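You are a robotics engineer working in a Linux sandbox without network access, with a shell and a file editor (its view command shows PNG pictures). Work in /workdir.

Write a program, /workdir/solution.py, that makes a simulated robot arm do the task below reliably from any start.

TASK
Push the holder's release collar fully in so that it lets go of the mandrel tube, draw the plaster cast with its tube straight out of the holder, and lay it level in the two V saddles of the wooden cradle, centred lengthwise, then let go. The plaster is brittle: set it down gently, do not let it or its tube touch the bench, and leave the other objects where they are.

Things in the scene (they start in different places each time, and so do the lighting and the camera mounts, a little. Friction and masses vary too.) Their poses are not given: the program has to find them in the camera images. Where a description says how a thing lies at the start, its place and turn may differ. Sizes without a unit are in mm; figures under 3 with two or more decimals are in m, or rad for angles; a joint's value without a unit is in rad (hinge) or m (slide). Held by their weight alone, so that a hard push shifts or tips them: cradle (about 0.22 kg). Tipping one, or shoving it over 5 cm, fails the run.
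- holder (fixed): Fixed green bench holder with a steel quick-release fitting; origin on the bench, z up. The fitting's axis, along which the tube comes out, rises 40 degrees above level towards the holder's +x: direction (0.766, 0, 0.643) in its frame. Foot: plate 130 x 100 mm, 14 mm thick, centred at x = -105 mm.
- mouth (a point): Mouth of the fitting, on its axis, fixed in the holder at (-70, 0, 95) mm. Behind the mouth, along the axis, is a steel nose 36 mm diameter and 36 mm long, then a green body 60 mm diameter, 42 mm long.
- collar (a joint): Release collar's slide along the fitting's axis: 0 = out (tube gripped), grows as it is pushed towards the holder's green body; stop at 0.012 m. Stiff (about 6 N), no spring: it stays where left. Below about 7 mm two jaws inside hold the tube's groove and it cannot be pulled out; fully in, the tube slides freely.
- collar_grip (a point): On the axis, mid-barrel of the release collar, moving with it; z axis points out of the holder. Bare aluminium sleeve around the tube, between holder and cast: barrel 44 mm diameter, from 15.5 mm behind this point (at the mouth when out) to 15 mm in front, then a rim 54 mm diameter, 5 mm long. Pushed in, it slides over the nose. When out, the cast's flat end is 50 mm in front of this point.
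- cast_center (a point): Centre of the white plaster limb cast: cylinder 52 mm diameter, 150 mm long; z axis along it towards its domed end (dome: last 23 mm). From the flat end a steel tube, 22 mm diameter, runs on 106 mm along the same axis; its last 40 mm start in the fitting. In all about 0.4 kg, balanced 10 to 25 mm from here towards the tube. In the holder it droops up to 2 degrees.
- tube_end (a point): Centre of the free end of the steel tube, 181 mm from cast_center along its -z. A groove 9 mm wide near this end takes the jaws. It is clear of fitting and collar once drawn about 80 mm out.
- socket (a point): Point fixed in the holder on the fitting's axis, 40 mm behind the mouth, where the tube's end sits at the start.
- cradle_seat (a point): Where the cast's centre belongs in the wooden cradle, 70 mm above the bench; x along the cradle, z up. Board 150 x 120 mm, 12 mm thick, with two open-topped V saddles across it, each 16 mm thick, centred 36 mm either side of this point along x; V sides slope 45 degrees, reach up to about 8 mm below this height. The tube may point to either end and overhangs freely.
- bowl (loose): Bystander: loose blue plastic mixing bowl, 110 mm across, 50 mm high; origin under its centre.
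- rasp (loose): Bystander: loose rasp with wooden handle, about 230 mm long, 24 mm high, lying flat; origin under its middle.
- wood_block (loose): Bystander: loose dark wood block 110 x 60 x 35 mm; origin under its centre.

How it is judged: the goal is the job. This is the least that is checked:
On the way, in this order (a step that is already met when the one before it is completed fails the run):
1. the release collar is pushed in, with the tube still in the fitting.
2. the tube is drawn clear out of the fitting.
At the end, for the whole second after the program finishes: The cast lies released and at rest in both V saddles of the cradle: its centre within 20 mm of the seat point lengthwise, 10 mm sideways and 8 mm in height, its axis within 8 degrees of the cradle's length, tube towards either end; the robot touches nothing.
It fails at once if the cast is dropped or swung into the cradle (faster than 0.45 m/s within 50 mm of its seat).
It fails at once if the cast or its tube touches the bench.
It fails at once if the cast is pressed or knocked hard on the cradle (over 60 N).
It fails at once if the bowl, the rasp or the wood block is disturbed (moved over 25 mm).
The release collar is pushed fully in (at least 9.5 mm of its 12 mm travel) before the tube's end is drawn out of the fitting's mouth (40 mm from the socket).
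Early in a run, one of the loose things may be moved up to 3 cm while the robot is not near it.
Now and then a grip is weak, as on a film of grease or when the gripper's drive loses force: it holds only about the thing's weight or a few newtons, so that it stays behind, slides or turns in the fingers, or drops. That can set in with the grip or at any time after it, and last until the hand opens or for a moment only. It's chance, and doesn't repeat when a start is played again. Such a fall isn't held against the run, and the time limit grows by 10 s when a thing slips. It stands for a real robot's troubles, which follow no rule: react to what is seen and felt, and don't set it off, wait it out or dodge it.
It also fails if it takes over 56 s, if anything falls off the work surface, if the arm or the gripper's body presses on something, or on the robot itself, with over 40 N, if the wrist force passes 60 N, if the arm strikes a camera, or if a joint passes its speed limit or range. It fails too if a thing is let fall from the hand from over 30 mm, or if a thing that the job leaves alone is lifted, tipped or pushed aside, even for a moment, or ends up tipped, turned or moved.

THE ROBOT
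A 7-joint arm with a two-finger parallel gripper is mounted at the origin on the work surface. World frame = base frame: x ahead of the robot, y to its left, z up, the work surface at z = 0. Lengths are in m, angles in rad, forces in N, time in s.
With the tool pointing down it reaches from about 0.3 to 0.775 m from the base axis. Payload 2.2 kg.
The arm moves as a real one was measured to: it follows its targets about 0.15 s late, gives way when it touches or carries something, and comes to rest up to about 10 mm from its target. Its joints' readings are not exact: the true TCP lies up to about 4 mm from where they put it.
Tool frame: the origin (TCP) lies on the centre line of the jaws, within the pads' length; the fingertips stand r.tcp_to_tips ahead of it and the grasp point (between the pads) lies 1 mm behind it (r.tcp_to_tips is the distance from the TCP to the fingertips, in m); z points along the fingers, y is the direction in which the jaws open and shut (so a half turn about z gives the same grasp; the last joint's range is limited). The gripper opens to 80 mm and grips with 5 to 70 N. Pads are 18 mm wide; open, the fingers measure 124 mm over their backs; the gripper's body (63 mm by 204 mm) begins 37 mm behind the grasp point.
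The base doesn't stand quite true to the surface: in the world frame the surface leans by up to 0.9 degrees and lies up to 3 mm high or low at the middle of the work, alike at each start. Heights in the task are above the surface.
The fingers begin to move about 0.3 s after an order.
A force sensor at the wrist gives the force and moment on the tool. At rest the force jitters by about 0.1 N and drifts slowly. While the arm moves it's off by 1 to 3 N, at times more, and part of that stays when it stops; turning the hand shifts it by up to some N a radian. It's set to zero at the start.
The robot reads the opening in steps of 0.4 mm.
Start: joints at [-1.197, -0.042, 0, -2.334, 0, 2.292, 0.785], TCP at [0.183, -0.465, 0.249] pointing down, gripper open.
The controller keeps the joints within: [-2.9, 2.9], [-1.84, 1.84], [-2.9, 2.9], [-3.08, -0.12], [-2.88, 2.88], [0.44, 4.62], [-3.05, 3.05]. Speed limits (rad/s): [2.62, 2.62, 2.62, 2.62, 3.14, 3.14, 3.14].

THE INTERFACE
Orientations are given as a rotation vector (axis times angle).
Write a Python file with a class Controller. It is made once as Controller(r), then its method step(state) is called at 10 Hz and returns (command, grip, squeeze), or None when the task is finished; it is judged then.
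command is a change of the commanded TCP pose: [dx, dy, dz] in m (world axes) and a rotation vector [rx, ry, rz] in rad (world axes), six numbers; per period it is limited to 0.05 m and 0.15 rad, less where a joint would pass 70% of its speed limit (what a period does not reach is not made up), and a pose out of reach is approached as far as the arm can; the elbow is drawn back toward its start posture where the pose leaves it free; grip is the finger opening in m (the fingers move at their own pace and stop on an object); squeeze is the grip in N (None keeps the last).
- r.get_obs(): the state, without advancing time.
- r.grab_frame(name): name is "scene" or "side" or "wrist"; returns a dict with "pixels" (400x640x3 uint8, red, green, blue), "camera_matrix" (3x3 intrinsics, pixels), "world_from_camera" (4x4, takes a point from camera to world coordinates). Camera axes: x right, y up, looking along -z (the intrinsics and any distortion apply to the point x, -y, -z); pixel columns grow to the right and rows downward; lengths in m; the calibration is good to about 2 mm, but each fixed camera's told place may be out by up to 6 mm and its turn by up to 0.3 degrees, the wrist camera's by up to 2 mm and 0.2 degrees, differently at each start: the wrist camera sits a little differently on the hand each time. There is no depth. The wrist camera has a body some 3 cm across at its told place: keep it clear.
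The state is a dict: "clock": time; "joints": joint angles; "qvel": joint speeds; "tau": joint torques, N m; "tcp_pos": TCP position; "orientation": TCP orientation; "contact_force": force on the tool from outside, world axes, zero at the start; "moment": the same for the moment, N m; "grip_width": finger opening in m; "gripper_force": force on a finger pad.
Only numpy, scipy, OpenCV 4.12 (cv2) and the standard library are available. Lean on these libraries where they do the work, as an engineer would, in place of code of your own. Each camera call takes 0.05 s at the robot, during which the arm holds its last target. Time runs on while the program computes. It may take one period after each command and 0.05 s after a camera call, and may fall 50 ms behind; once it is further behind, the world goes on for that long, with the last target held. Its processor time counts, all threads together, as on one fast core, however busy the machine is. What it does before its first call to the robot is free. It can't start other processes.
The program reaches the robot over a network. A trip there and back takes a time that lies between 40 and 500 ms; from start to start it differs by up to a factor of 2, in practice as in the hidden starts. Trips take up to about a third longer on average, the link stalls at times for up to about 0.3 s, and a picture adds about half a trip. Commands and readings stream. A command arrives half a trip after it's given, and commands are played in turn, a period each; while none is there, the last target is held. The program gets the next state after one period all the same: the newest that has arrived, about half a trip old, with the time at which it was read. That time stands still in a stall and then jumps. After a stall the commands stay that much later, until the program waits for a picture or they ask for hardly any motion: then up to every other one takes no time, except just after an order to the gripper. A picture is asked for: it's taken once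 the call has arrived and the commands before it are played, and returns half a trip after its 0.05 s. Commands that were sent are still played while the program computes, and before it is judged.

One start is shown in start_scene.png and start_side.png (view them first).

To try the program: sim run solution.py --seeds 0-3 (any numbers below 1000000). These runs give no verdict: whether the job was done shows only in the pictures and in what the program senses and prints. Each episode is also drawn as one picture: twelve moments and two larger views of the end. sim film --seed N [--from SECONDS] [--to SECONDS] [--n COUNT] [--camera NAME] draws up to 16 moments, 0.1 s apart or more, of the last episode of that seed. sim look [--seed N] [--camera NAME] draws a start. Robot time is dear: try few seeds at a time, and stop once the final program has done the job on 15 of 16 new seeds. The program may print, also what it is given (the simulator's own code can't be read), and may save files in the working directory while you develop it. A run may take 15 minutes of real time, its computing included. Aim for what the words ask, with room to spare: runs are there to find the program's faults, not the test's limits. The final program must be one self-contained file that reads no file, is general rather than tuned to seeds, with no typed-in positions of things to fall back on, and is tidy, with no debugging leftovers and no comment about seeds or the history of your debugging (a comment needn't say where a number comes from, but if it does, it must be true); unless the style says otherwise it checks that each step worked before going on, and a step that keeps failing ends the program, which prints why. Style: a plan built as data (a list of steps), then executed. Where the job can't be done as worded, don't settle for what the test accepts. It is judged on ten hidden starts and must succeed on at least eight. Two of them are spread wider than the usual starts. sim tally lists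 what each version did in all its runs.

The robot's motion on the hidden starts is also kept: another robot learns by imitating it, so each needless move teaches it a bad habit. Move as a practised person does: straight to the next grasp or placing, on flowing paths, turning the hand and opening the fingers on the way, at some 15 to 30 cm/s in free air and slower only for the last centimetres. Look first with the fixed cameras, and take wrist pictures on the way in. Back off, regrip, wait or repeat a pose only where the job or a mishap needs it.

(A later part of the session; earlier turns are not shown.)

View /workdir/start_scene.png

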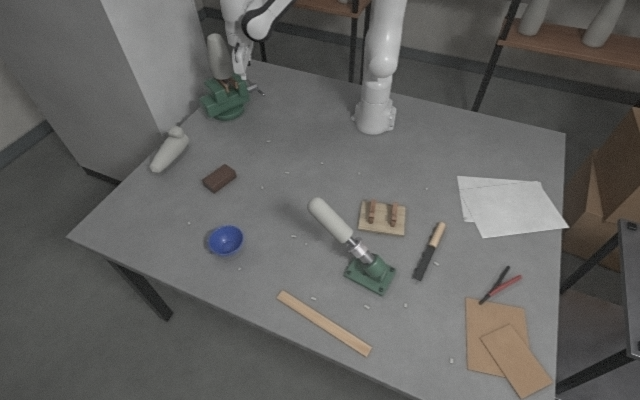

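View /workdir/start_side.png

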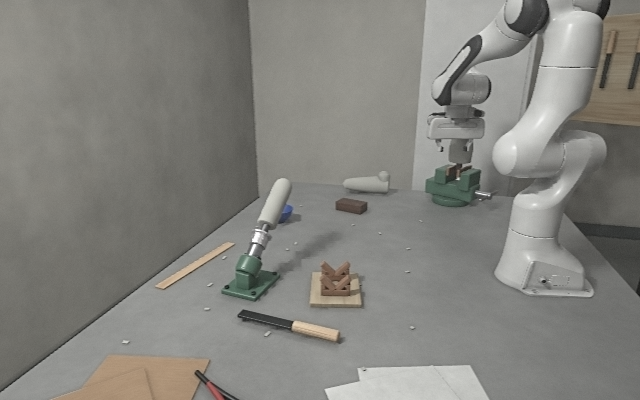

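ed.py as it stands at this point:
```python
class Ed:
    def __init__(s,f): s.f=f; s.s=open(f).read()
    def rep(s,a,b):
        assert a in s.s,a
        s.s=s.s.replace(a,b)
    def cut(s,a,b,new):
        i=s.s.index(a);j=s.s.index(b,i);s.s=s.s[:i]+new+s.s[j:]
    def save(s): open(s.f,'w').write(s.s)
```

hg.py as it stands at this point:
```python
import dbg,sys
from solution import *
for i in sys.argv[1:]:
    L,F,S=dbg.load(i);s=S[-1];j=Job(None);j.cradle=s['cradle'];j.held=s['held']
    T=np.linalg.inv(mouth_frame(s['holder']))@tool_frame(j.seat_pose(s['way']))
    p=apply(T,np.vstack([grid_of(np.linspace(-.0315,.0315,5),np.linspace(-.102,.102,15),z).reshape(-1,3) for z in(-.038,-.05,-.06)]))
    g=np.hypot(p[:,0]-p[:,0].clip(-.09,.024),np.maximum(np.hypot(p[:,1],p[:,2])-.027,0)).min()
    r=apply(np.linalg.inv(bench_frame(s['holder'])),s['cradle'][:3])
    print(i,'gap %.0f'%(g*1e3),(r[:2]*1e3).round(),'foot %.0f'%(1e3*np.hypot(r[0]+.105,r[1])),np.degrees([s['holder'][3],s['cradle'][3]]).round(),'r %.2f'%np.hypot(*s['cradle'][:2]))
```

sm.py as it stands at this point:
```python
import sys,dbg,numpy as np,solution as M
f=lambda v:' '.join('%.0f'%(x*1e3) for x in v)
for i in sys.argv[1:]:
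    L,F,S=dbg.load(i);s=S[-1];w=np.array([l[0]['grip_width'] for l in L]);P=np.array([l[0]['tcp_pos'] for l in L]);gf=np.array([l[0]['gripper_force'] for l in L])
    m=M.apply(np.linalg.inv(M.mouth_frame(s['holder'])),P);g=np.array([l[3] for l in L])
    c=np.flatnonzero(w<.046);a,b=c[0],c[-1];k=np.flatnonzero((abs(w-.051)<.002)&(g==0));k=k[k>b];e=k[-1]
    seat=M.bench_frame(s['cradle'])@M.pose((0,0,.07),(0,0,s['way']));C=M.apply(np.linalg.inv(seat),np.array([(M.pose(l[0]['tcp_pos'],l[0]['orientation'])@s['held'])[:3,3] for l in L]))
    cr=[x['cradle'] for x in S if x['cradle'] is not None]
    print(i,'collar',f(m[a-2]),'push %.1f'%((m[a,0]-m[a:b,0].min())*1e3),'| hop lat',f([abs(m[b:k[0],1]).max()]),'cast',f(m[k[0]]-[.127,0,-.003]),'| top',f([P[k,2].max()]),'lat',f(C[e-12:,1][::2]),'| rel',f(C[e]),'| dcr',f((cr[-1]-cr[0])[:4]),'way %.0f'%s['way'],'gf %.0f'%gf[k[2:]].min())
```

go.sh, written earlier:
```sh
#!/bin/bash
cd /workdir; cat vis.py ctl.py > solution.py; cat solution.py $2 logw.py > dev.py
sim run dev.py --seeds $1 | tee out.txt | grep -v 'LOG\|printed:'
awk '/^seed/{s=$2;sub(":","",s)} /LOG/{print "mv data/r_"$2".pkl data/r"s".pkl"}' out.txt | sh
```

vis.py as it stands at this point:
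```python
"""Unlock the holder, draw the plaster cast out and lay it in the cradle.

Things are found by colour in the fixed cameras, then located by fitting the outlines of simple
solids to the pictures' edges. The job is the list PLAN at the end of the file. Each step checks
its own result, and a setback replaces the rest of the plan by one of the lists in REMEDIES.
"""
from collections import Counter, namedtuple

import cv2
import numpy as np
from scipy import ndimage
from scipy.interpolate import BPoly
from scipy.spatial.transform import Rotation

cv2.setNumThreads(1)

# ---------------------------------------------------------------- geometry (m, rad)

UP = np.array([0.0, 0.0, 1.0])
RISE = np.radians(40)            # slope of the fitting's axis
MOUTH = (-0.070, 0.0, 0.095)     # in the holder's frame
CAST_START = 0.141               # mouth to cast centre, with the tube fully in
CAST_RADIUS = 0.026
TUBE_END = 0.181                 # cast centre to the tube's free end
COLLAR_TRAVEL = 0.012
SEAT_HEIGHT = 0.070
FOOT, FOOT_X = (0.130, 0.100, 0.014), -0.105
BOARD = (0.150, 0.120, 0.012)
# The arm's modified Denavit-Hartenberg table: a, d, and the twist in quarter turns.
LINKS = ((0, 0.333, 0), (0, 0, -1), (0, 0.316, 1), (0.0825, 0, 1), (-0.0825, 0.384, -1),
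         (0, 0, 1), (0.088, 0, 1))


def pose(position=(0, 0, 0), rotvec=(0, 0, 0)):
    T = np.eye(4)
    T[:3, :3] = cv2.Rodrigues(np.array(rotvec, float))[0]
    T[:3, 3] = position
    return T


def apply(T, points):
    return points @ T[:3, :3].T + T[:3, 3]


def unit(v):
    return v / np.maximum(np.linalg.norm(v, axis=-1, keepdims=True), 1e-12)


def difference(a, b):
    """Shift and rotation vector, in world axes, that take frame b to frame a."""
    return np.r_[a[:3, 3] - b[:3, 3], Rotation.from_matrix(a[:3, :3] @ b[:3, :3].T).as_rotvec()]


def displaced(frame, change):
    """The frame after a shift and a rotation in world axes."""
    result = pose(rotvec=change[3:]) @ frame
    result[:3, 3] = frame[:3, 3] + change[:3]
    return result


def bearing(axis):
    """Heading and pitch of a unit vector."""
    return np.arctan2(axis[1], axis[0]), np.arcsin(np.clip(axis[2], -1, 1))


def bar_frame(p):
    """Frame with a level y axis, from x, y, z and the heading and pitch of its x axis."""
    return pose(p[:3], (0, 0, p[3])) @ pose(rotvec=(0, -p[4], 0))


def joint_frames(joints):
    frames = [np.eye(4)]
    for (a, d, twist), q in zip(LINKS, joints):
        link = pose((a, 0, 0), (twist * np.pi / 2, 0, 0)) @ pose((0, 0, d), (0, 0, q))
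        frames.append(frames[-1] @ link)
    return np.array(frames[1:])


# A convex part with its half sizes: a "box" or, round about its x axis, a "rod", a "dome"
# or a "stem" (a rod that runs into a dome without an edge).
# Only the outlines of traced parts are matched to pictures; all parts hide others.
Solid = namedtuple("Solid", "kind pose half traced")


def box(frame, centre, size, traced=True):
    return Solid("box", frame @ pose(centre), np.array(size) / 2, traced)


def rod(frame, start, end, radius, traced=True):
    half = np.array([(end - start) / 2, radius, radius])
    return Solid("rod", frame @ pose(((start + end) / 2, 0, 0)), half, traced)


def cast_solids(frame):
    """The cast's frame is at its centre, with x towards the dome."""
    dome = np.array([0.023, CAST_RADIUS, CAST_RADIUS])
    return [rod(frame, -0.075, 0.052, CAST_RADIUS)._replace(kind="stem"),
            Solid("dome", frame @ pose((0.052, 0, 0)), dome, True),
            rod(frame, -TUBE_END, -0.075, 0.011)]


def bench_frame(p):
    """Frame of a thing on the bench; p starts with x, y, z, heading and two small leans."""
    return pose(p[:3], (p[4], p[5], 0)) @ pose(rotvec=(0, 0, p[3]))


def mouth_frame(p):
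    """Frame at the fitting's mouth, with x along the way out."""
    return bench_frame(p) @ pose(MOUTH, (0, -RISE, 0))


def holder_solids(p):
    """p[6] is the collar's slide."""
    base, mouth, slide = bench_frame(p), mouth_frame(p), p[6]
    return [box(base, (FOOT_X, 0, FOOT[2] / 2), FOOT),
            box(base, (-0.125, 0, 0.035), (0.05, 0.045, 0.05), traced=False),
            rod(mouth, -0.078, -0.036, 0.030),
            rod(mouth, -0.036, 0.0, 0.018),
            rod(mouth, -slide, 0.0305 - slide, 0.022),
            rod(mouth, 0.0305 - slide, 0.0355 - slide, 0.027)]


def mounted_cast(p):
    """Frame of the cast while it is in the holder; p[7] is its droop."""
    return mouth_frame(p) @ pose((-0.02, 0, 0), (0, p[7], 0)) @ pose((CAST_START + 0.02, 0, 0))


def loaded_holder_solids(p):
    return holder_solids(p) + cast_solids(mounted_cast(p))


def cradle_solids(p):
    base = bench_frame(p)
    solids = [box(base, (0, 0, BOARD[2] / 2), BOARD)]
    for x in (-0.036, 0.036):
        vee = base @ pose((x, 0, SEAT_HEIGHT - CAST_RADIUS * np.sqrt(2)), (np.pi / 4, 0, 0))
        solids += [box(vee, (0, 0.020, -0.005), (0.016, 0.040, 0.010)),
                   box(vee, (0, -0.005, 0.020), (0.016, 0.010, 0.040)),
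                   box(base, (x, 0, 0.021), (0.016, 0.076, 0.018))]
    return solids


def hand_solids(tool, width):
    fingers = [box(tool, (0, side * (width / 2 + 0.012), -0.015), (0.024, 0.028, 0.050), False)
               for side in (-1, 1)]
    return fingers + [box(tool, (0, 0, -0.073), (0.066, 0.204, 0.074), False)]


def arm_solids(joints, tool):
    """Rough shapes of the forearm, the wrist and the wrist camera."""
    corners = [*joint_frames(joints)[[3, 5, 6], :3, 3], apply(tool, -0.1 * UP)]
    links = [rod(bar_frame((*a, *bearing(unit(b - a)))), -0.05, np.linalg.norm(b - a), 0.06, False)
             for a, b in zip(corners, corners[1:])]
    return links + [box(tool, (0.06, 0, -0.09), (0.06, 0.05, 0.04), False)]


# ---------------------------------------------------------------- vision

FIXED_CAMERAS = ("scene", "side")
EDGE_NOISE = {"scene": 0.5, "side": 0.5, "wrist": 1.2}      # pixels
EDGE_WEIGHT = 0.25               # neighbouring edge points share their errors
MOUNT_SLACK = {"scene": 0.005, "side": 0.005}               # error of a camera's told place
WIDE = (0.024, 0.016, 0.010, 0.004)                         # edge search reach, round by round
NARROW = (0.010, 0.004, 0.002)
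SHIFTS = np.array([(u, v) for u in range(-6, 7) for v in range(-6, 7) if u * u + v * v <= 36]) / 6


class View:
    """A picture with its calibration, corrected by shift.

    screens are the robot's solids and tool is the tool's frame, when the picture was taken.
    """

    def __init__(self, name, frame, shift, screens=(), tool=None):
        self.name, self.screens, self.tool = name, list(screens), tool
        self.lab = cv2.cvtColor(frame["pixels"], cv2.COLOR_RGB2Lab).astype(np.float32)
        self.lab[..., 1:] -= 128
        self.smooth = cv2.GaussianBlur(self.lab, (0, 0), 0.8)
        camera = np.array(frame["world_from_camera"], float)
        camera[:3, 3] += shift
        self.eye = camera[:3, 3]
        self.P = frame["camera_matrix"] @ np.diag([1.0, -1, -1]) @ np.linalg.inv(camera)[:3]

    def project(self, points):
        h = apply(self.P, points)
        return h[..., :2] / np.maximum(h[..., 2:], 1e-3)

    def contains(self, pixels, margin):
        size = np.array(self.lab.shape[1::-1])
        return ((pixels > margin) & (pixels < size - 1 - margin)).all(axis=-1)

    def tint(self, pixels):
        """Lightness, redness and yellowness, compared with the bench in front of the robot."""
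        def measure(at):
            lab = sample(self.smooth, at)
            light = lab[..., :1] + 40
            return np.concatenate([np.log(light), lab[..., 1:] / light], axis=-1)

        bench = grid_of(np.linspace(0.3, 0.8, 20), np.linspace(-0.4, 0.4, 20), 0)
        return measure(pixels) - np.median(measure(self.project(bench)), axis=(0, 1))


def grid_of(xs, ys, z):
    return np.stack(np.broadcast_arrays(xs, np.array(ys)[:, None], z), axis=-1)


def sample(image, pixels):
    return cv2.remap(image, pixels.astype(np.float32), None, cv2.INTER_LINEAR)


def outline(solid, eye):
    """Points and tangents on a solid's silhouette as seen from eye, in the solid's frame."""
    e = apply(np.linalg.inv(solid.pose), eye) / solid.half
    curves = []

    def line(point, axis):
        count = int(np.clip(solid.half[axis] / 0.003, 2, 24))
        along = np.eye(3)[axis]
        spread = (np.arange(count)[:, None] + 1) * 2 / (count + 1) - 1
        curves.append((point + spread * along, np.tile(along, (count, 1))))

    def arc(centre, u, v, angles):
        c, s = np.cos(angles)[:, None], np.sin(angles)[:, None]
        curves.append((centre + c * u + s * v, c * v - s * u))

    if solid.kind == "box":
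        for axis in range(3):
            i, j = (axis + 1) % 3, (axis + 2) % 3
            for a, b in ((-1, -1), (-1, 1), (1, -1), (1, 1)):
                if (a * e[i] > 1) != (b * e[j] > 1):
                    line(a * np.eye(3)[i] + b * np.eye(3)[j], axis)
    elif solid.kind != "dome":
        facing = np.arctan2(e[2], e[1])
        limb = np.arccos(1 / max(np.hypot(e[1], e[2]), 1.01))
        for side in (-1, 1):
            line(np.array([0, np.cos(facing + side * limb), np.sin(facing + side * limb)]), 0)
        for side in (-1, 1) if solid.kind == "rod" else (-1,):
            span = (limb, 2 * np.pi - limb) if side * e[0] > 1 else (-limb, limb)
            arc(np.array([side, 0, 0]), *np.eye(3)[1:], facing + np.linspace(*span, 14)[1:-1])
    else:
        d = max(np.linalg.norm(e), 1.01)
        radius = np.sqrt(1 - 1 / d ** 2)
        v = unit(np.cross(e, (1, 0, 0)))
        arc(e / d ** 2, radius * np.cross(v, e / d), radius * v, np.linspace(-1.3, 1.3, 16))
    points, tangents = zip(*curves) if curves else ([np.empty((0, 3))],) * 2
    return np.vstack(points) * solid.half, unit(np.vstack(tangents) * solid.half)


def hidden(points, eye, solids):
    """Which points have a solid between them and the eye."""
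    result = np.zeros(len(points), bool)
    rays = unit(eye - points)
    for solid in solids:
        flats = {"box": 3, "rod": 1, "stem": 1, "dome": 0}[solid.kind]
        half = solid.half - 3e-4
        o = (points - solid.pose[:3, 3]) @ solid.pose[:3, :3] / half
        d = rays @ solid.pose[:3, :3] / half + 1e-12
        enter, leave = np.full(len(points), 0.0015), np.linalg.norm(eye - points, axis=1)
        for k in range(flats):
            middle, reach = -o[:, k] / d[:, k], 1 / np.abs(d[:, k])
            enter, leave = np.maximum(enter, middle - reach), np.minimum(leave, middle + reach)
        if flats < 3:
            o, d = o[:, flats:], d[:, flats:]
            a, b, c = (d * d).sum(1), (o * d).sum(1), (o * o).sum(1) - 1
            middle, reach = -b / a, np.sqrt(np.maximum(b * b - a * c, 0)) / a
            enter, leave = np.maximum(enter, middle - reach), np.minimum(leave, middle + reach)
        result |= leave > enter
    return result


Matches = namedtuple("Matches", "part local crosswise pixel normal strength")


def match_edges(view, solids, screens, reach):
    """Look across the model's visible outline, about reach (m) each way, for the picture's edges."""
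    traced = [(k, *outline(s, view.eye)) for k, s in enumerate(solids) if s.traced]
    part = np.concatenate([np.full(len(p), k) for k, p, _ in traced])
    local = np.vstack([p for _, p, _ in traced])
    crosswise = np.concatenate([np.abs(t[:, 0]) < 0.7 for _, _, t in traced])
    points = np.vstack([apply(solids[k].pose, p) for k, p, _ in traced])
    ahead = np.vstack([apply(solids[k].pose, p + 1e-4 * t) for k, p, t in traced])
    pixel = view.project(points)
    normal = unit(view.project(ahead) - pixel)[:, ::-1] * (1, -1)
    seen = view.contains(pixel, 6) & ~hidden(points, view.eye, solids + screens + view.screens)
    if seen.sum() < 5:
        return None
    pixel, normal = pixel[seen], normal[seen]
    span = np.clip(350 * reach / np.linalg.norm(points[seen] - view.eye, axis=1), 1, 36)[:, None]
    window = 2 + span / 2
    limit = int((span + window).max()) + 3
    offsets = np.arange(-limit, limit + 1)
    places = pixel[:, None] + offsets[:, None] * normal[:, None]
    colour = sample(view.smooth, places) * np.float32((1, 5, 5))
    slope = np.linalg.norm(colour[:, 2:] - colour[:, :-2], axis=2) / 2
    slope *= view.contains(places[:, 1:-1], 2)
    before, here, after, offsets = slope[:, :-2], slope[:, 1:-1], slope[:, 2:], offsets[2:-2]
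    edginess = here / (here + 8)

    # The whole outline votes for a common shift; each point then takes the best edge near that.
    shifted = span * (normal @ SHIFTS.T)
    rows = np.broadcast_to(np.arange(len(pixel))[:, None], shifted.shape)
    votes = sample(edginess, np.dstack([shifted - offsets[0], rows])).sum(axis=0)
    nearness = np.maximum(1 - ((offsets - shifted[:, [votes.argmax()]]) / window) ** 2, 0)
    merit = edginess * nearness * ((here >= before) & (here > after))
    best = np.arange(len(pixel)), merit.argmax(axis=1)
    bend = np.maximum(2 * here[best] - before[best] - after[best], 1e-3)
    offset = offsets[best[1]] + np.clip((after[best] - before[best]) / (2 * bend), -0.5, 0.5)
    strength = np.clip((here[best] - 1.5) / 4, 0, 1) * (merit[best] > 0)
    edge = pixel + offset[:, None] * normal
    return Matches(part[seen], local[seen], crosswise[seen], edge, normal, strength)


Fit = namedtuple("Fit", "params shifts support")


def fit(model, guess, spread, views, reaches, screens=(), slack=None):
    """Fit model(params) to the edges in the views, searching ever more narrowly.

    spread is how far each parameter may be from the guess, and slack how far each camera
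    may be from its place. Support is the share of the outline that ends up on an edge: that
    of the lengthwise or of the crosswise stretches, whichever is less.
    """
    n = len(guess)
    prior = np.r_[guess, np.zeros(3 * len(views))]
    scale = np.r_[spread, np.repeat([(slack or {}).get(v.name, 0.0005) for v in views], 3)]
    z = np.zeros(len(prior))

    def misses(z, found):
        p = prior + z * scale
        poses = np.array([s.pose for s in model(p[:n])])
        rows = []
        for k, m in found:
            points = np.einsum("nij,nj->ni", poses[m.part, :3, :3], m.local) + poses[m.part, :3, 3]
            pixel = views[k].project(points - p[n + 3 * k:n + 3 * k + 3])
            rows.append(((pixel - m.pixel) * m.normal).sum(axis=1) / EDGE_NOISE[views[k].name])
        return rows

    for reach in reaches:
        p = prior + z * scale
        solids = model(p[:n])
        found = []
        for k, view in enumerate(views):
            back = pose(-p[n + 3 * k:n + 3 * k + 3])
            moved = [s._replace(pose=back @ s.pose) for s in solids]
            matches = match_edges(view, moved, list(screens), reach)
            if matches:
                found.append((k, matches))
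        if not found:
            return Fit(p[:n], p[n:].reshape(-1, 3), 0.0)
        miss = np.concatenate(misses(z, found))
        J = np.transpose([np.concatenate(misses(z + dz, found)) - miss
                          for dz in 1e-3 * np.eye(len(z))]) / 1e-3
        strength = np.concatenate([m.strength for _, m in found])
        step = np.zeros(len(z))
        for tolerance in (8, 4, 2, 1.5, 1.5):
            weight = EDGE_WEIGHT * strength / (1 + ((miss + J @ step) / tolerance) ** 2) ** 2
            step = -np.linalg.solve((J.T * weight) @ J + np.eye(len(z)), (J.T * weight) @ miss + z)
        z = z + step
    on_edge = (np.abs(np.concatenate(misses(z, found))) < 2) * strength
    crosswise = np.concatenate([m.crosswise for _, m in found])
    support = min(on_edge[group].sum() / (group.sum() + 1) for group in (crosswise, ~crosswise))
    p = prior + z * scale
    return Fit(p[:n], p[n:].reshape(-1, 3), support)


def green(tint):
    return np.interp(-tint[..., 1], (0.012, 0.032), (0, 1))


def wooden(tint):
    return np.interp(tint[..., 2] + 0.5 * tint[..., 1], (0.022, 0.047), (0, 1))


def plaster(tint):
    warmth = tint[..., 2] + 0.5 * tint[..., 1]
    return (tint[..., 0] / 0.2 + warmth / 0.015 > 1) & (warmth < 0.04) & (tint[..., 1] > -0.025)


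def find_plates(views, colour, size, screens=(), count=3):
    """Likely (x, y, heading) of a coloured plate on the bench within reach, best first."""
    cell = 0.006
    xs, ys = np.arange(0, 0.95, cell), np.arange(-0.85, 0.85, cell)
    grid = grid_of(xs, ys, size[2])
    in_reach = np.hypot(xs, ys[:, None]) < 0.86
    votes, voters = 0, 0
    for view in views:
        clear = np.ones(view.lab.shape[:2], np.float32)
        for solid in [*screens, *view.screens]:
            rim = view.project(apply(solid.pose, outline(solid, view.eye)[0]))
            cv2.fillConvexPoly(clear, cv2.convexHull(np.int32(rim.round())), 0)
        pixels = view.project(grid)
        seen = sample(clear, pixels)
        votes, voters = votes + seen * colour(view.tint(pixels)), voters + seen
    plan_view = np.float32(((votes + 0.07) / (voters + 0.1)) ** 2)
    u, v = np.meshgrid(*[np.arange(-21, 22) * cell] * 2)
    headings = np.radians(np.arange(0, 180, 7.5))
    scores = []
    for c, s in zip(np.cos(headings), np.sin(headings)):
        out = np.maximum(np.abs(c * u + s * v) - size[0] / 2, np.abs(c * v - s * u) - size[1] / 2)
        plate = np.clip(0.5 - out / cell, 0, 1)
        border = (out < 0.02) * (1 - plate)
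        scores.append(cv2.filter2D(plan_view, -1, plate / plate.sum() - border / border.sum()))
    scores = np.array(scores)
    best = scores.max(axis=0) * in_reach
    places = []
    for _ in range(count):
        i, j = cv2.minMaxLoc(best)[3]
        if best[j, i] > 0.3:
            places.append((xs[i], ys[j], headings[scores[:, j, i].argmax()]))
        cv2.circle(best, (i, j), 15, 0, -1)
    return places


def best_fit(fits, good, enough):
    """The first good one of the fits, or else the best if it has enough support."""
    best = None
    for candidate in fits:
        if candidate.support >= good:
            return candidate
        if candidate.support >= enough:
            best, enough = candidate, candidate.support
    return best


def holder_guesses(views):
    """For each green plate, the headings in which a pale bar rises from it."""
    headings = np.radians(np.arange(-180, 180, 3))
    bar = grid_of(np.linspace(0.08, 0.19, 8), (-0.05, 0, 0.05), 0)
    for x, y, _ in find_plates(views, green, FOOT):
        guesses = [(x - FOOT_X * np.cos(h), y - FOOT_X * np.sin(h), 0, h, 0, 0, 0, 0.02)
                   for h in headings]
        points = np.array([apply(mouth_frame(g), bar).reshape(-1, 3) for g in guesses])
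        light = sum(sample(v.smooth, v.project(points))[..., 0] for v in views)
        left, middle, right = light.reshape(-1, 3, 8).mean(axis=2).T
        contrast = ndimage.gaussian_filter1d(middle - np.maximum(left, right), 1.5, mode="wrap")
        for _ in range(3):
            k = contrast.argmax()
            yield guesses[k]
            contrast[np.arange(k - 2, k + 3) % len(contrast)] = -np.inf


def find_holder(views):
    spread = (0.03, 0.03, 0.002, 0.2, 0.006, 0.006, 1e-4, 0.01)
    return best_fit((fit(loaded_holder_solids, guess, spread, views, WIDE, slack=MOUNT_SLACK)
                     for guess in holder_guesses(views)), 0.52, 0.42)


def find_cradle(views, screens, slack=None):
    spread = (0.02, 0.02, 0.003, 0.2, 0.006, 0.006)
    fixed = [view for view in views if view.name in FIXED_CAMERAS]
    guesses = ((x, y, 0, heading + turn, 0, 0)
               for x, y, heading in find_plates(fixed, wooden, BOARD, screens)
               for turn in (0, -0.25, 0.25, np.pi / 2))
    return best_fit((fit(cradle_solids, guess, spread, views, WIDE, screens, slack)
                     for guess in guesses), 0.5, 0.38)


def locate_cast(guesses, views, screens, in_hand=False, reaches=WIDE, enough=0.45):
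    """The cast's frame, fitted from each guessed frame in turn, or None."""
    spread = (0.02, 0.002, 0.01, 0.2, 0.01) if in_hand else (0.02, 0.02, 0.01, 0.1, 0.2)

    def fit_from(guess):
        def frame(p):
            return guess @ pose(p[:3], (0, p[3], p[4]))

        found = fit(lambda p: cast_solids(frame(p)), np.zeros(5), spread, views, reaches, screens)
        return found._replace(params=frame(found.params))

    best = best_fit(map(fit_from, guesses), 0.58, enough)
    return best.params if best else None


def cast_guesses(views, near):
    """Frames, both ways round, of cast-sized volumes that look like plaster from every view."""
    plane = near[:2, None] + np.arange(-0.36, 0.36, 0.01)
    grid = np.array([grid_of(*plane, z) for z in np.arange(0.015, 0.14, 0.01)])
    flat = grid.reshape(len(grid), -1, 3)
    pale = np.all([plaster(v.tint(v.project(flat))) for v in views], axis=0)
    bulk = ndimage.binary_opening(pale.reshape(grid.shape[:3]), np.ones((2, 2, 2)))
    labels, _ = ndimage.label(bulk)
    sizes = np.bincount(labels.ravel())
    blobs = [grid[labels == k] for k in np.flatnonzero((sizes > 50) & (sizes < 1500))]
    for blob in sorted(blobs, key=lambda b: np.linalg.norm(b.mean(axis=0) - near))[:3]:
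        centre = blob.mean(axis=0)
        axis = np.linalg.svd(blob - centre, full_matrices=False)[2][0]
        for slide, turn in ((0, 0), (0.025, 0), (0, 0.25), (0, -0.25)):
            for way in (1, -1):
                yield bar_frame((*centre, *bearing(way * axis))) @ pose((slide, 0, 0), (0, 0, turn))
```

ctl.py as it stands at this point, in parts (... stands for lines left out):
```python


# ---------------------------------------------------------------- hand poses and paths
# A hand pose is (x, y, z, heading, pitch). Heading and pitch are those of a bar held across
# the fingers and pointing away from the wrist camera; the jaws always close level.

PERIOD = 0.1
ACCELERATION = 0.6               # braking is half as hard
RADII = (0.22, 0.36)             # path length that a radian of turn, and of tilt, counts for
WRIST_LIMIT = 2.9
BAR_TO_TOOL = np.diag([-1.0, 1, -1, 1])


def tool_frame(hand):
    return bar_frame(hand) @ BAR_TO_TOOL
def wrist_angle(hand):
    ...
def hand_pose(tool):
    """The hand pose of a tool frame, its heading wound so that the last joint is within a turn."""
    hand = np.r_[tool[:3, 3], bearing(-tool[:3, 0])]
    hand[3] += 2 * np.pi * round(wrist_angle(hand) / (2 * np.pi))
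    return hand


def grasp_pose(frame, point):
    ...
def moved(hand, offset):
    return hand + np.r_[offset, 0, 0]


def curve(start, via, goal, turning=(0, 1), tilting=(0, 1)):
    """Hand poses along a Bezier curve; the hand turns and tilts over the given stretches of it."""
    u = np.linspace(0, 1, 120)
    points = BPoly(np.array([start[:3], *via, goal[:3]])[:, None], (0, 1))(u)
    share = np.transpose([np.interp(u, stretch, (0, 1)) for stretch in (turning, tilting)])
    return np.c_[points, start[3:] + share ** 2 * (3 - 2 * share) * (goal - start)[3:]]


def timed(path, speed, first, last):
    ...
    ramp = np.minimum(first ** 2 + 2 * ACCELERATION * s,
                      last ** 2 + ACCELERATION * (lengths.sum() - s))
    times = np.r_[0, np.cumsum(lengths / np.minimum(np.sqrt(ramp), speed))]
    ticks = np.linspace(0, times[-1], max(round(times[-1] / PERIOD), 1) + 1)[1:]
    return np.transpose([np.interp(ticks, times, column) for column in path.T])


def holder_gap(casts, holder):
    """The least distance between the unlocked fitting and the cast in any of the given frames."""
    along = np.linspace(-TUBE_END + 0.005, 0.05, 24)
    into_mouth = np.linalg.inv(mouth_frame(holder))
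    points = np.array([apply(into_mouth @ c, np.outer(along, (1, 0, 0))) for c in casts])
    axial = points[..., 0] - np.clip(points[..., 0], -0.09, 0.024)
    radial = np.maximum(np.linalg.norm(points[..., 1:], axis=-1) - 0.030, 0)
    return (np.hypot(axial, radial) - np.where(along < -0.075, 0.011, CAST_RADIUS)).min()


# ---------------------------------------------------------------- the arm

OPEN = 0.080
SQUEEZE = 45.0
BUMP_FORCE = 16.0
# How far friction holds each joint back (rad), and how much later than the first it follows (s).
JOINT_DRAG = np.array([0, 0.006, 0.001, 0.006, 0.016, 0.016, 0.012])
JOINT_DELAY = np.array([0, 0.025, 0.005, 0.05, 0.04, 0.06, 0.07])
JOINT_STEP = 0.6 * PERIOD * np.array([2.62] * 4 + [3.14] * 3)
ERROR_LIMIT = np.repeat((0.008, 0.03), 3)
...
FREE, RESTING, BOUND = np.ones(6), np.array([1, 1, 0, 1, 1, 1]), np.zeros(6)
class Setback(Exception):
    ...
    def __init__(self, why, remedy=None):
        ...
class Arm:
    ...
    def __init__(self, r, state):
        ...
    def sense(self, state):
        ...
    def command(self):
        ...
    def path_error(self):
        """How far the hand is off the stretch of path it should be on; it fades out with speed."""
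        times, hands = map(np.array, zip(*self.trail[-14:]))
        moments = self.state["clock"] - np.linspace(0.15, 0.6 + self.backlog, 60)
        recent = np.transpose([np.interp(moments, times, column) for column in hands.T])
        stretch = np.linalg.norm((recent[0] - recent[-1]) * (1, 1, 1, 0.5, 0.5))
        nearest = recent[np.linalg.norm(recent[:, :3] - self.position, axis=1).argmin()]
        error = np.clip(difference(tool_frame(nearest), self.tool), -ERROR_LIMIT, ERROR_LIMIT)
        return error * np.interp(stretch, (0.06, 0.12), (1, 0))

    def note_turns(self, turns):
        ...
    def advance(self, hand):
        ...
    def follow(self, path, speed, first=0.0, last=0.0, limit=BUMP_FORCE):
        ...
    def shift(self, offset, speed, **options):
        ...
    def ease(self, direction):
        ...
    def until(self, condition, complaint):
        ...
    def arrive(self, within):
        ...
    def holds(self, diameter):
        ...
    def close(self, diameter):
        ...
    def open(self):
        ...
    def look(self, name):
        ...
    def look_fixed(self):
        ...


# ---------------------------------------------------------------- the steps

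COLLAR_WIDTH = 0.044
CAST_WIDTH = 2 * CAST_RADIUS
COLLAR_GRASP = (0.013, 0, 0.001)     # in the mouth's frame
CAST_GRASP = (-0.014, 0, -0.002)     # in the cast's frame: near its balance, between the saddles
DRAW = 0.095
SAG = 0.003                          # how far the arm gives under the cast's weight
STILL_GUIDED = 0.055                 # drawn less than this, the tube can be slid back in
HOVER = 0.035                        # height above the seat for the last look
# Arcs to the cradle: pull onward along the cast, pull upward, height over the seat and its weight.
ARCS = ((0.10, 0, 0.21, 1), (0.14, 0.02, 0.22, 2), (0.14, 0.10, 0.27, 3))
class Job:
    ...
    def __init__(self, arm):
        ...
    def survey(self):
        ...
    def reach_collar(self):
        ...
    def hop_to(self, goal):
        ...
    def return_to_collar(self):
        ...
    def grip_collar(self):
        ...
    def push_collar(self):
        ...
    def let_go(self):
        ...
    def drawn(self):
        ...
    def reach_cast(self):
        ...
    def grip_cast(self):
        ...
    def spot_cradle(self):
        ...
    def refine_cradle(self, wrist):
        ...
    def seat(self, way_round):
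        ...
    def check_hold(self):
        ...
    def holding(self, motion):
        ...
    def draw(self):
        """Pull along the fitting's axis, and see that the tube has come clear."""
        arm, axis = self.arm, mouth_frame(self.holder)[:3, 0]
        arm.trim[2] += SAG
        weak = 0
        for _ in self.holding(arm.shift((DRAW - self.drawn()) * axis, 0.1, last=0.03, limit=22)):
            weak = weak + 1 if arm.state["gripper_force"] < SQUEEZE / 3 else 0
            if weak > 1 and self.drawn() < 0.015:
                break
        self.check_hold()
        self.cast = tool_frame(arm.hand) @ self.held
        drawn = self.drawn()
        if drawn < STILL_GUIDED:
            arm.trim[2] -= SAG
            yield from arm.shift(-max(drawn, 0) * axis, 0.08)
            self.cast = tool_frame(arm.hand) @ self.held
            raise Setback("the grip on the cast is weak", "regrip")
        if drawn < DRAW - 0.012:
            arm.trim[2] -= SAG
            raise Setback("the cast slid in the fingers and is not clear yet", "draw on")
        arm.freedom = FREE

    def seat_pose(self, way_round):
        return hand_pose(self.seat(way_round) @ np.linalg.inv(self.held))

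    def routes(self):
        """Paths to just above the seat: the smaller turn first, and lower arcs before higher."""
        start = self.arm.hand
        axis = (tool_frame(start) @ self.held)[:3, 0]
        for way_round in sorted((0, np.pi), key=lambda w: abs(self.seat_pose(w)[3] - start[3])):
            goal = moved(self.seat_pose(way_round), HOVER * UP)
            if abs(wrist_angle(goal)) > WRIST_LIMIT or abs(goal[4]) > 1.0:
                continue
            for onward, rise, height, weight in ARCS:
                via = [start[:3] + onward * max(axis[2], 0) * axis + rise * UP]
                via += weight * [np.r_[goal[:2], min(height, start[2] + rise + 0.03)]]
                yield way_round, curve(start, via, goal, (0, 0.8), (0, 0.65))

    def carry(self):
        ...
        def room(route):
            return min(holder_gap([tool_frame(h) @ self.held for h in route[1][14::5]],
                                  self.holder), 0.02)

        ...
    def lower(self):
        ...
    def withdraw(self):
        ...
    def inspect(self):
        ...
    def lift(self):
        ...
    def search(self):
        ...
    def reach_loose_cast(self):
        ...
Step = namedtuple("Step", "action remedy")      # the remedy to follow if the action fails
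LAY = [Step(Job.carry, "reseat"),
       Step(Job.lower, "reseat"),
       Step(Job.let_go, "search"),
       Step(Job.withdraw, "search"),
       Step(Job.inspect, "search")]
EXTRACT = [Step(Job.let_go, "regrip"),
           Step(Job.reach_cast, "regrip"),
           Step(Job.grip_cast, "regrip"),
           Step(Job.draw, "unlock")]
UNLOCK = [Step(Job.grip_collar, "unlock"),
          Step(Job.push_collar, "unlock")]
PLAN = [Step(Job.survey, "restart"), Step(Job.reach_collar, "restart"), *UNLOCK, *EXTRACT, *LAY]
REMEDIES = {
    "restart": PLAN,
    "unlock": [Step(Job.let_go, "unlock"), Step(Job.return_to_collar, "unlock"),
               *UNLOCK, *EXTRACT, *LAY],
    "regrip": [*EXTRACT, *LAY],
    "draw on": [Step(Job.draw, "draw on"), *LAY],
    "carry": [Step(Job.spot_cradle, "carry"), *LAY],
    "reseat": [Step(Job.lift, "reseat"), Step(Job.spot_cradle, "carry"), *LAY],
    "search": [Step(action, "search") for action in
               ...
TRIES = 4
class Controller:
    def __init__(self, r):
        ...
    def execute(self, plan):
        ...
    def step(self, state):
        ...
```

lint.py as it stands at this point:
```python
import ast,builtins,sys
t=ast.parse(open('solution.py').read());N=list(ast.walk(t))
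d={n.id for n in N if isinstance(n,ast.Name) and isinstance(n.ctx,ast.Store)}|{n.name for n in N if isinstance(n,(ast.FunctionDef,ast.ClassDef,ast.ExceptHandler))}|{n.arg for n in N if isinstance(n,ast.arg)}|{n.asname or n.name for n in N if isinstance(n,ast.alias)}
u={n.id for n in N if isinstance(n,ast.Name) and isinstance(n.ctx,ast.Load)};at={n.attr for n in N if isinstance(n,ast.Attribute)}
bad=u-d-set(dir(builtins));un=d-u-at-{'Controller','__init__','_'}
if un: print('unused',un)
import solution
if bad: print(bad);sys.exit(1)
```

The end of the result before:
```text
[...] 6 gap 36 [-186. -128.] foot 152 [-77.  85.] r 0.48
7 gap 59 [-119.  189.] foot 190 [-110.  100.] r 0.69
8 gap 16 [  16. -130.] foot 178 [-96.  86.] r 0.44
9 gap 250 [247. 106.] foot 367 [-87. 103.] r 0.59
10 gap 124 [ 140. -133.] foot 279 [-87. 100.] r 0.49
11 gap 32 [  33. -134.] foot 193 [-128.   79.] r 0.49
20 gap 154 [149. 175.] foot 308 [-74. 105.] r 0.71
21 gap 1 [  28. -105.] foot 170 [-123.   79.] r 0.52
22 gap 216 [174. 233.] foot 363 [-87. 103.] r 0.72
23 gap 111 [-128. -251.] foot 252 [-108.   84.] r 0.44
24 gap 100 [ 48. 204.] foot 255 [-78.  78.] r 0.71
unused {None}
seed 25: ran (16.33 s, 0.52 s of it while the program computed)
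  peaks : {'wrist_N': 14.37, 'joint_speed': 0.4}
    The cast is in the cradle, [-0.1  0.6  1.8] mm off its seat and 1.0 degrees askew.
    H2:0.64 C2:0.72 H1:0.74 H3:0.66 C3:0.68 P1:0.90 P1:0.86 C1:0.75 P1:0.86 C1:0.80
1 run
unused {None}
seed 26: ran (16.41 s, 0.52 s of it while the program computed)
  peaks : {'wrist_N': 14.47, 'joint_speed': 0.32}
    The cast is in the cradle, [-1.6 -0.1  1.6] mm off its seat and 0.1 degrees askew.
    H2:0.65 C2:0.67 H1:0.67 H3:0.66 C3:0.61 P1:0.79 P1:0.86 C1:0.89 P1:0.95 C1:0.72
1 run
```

```bash
cd /workdir; python3 - <<'E'
from ed import Ed
e=Ed('vis.py')
e.cut("def bearing","def joint_frames",'''def bar_frame(p):
    """Frame from x, y, z, the heading and pitch of its x axis, and its roll about that axis."""
    return pose(p[:3], Rotation.from_euler("ZYX", (p[3], -p[4], p[5])).as_rotvec())


def frame_along(origin, axis):
    """Frame with x along the axis and y level."""
    x, y, z = axis
    return bar_frame((*origin, np.arctan2(y, x), np.arctan2(z, np.hypot(x, y)), 0))


''')
e.rep("bar_frame((*a, *bearing(unit(b - a))))","frame_along(a, b - a)")
e.rep("bar_frame((*centre, *bearing(way * axis)))","frame_along(centre, way * axis)")
e.save()
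e=Ed('ctl.py')
e.rep("limit=22)):\n","limit=22)):\n            yield\n")
e.cut("# A hand pose is","\nPERIOD",'''# A hand pose is (x, y, z, heading, pitch, roll). The angles are those of a bar held across
# the fingers and pointing away from the wrist camera.
''')
e.rep("RADII = (0.22, 0.36)             # path length that a radian of turn, and of tilt, counts for","RADII = (0.22, 0.36, 0.36)       # path length that a radian of each angle counts for")
e.rep("    hand = np.r_[tool[:3, 3], bearing(-tool[:3, 0])]\n",'''    angles = Rotation.from_matrix((tool @ BAR_TO_TOOL)[:3, :3]).as_euler("ZYX") * (1, -1, 1)
    hand = np.r_[tool[:3, 3], angles]
''')
e.rep("np.r_[offset, 0, 0]","np.r_[offset, 0, 0, 0]")
e.rep("    share = np.transpose([np.interp(u, stretch, (0, 1)) for stretch in (turning, tilting)])","    share = np.transpose([np.interp(u, part, (0, 1)) for part in (turning, tilting, tilting)])")
e.rep("(1, 1, 1, 0.5, 0.5)","np.repeat((1, 0.5), 3)")
e.cut("def holder_gap","# ---------------------------------------------------------------- the arm",'''def holder_gap(holder, frames, points, radii=0.0):
    """The least distance from the unlocked fitting to balls at points in any of the frames."""
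    into_mouth = np.linalg.inv(mouth_frame(holder))
    points = np.array([apply(into_mouth @ frame, points) for frame in frames])
    axial = points[..., 0] - np.clip(points[..., 0], -0.09, 0.024)
    radial = np.maximum(np.linalg.norm(points[..., 1:], axis=-1) - 0.030, 0)
    return (np.hypot(axial, radial) - radii).min()


def cast_gap(holder, casts):
    along = np.linspace(-TUBE_END + 0.005, 0.05, 24)
    radii = np.where(along < -0.075, 0.011, CAST_RADIUS)
    return holder_gap(holder, casts, np.outer(along, (1, 0, 0)), radii)


def palm_gap(holder, tool):
    palm = grid_of(np.linspace(-0.032, 0.032, 5), np.linspace(-0.102, 0.102, 15), -0.038)
    return holder_gap(holder, [tool, tool @ pose(-0.015 * UP)], palm)


''')
e.rep("CAST_GRASP = (-0.014,","CAST_GRASP = (-0.012,")
e.cut("    def seat_pose","    def routes",'''    def seat_pose(self, way_round):
        """The hand pose that seats the cast, rolled about the cast if the holder is in the way."""
        tools = (self.seat(way_round) @ pose(rotvec=(roll, 0, 0)) @ np.linalg.inv(self.held)
                 for roll in (0, 0.12, -0.12, 0.24, -0.24, 0.36, -0.36))
        return hand_pose(max(tools, key=lambda tool: min(palm_gap(self.holder, tool), 0.014)))

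''')
e.rep('''            return min(holder_gap([tool_frame(h) @ self.held for h in route[1][14::5]],
                                  self.holder), 0.02)''','''            casts = [tool_frame(hand) @ self.held for hand in route[1][14::5]]
            return min(cast_gap(self.holder, casts + [self.seat(route[0])]), 0.02)''')
e.save()
E
sed -i "s/{'Controller',/{None,'Controller',/" lint.py; ./go.sh 21; python3 hg.py 21; python3 sm.py 21; ls -t pics | head -1; cp pics/$(ls -t pics | head -1) pics/z.png
```

View /workdir/pics/z.png

```text
seed 21: ran (17.42 s, 0.58 s of it while the program computed)
  peaks : {'wrist_N': 13.41, 'joint_speed': 0.32}
    The cast is in the cradle, [-0.5 -0.1  0.8] mm off its seat and 0.2 degrees askew.
    H2:0.75 C2:0.60 H1:0.76 H3:0.77 C3:0.60 P1:0.81 P1:0.85 C1:0.90 P1:0.95 C1:0.68
1 run
21 collar 13 2 2 push 12.2 | hop lat 10 cast -0 -1 1 | top 238 lat -5 -1 -0 -2 -2 -2 -1 -1 -0 0 2 2 -4 -9 | rel -0 -1 1 | dcr 24 -27 2 -5 way 3 gf 45
film_45_21.png
Traceback (most recent call last):
  File "/workdir/hg.py", line 5, in <module>
    T=np.linalg.inv(mouth_frame(s['holder']))@tool_frame(j.seat_pose(s['way']))
                                                         ~~~~~~~~~~~^^^^^^^^^^
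  File "/workdir/solution.py", line 907, in seat_pose
    return hand_pose(max(tools, key=lambda tool: min(palm_gap(self.holder, tool), 0.014)))
                     ~~~^^^^^^^^^^^^^^^^^^^^^^^^^^^^^^^^^^^^^^^^^^^^^^^^^^^^^^^^^^^^^^^^^
  File "/workdir/solution.py", line 907, in <lambda>
    return hand_pose(max(tools, key=lambda tool: min(palm_gap(self.holder, tool), 0.014)))
                                                     ~~~~~~~~^^^^^^^^^^^^^^^^^^^
  File "/workdir/solution.py", line 568, in palm_gap
    return holder_gap(holder, [tool, tool @ pose(-0.015 * UP)], palm)
  File "/workdir/solution.py", line 553, in holder_gap
    into_mouth = np.linalg.inv(mouth_frame(holder))
                               ~~~~~~~~~~~^^^^^^^^
  File "/workdir/solution.py", line 110, in mouth_frame
    return bench_frame(p) @ pose(MOUTH, (0, -RISE, 0))
           ~~~~~~~~~~~^^^
  File "/workdir/solution.py", line 105, in bench_frame
    return pose(p[:3], (p[4], p[5], 0)) @ pose(rotvec=(0, 0, p[3]))
                ~^^^^
TypeError: 'NoneType' object is not subscriptable
```

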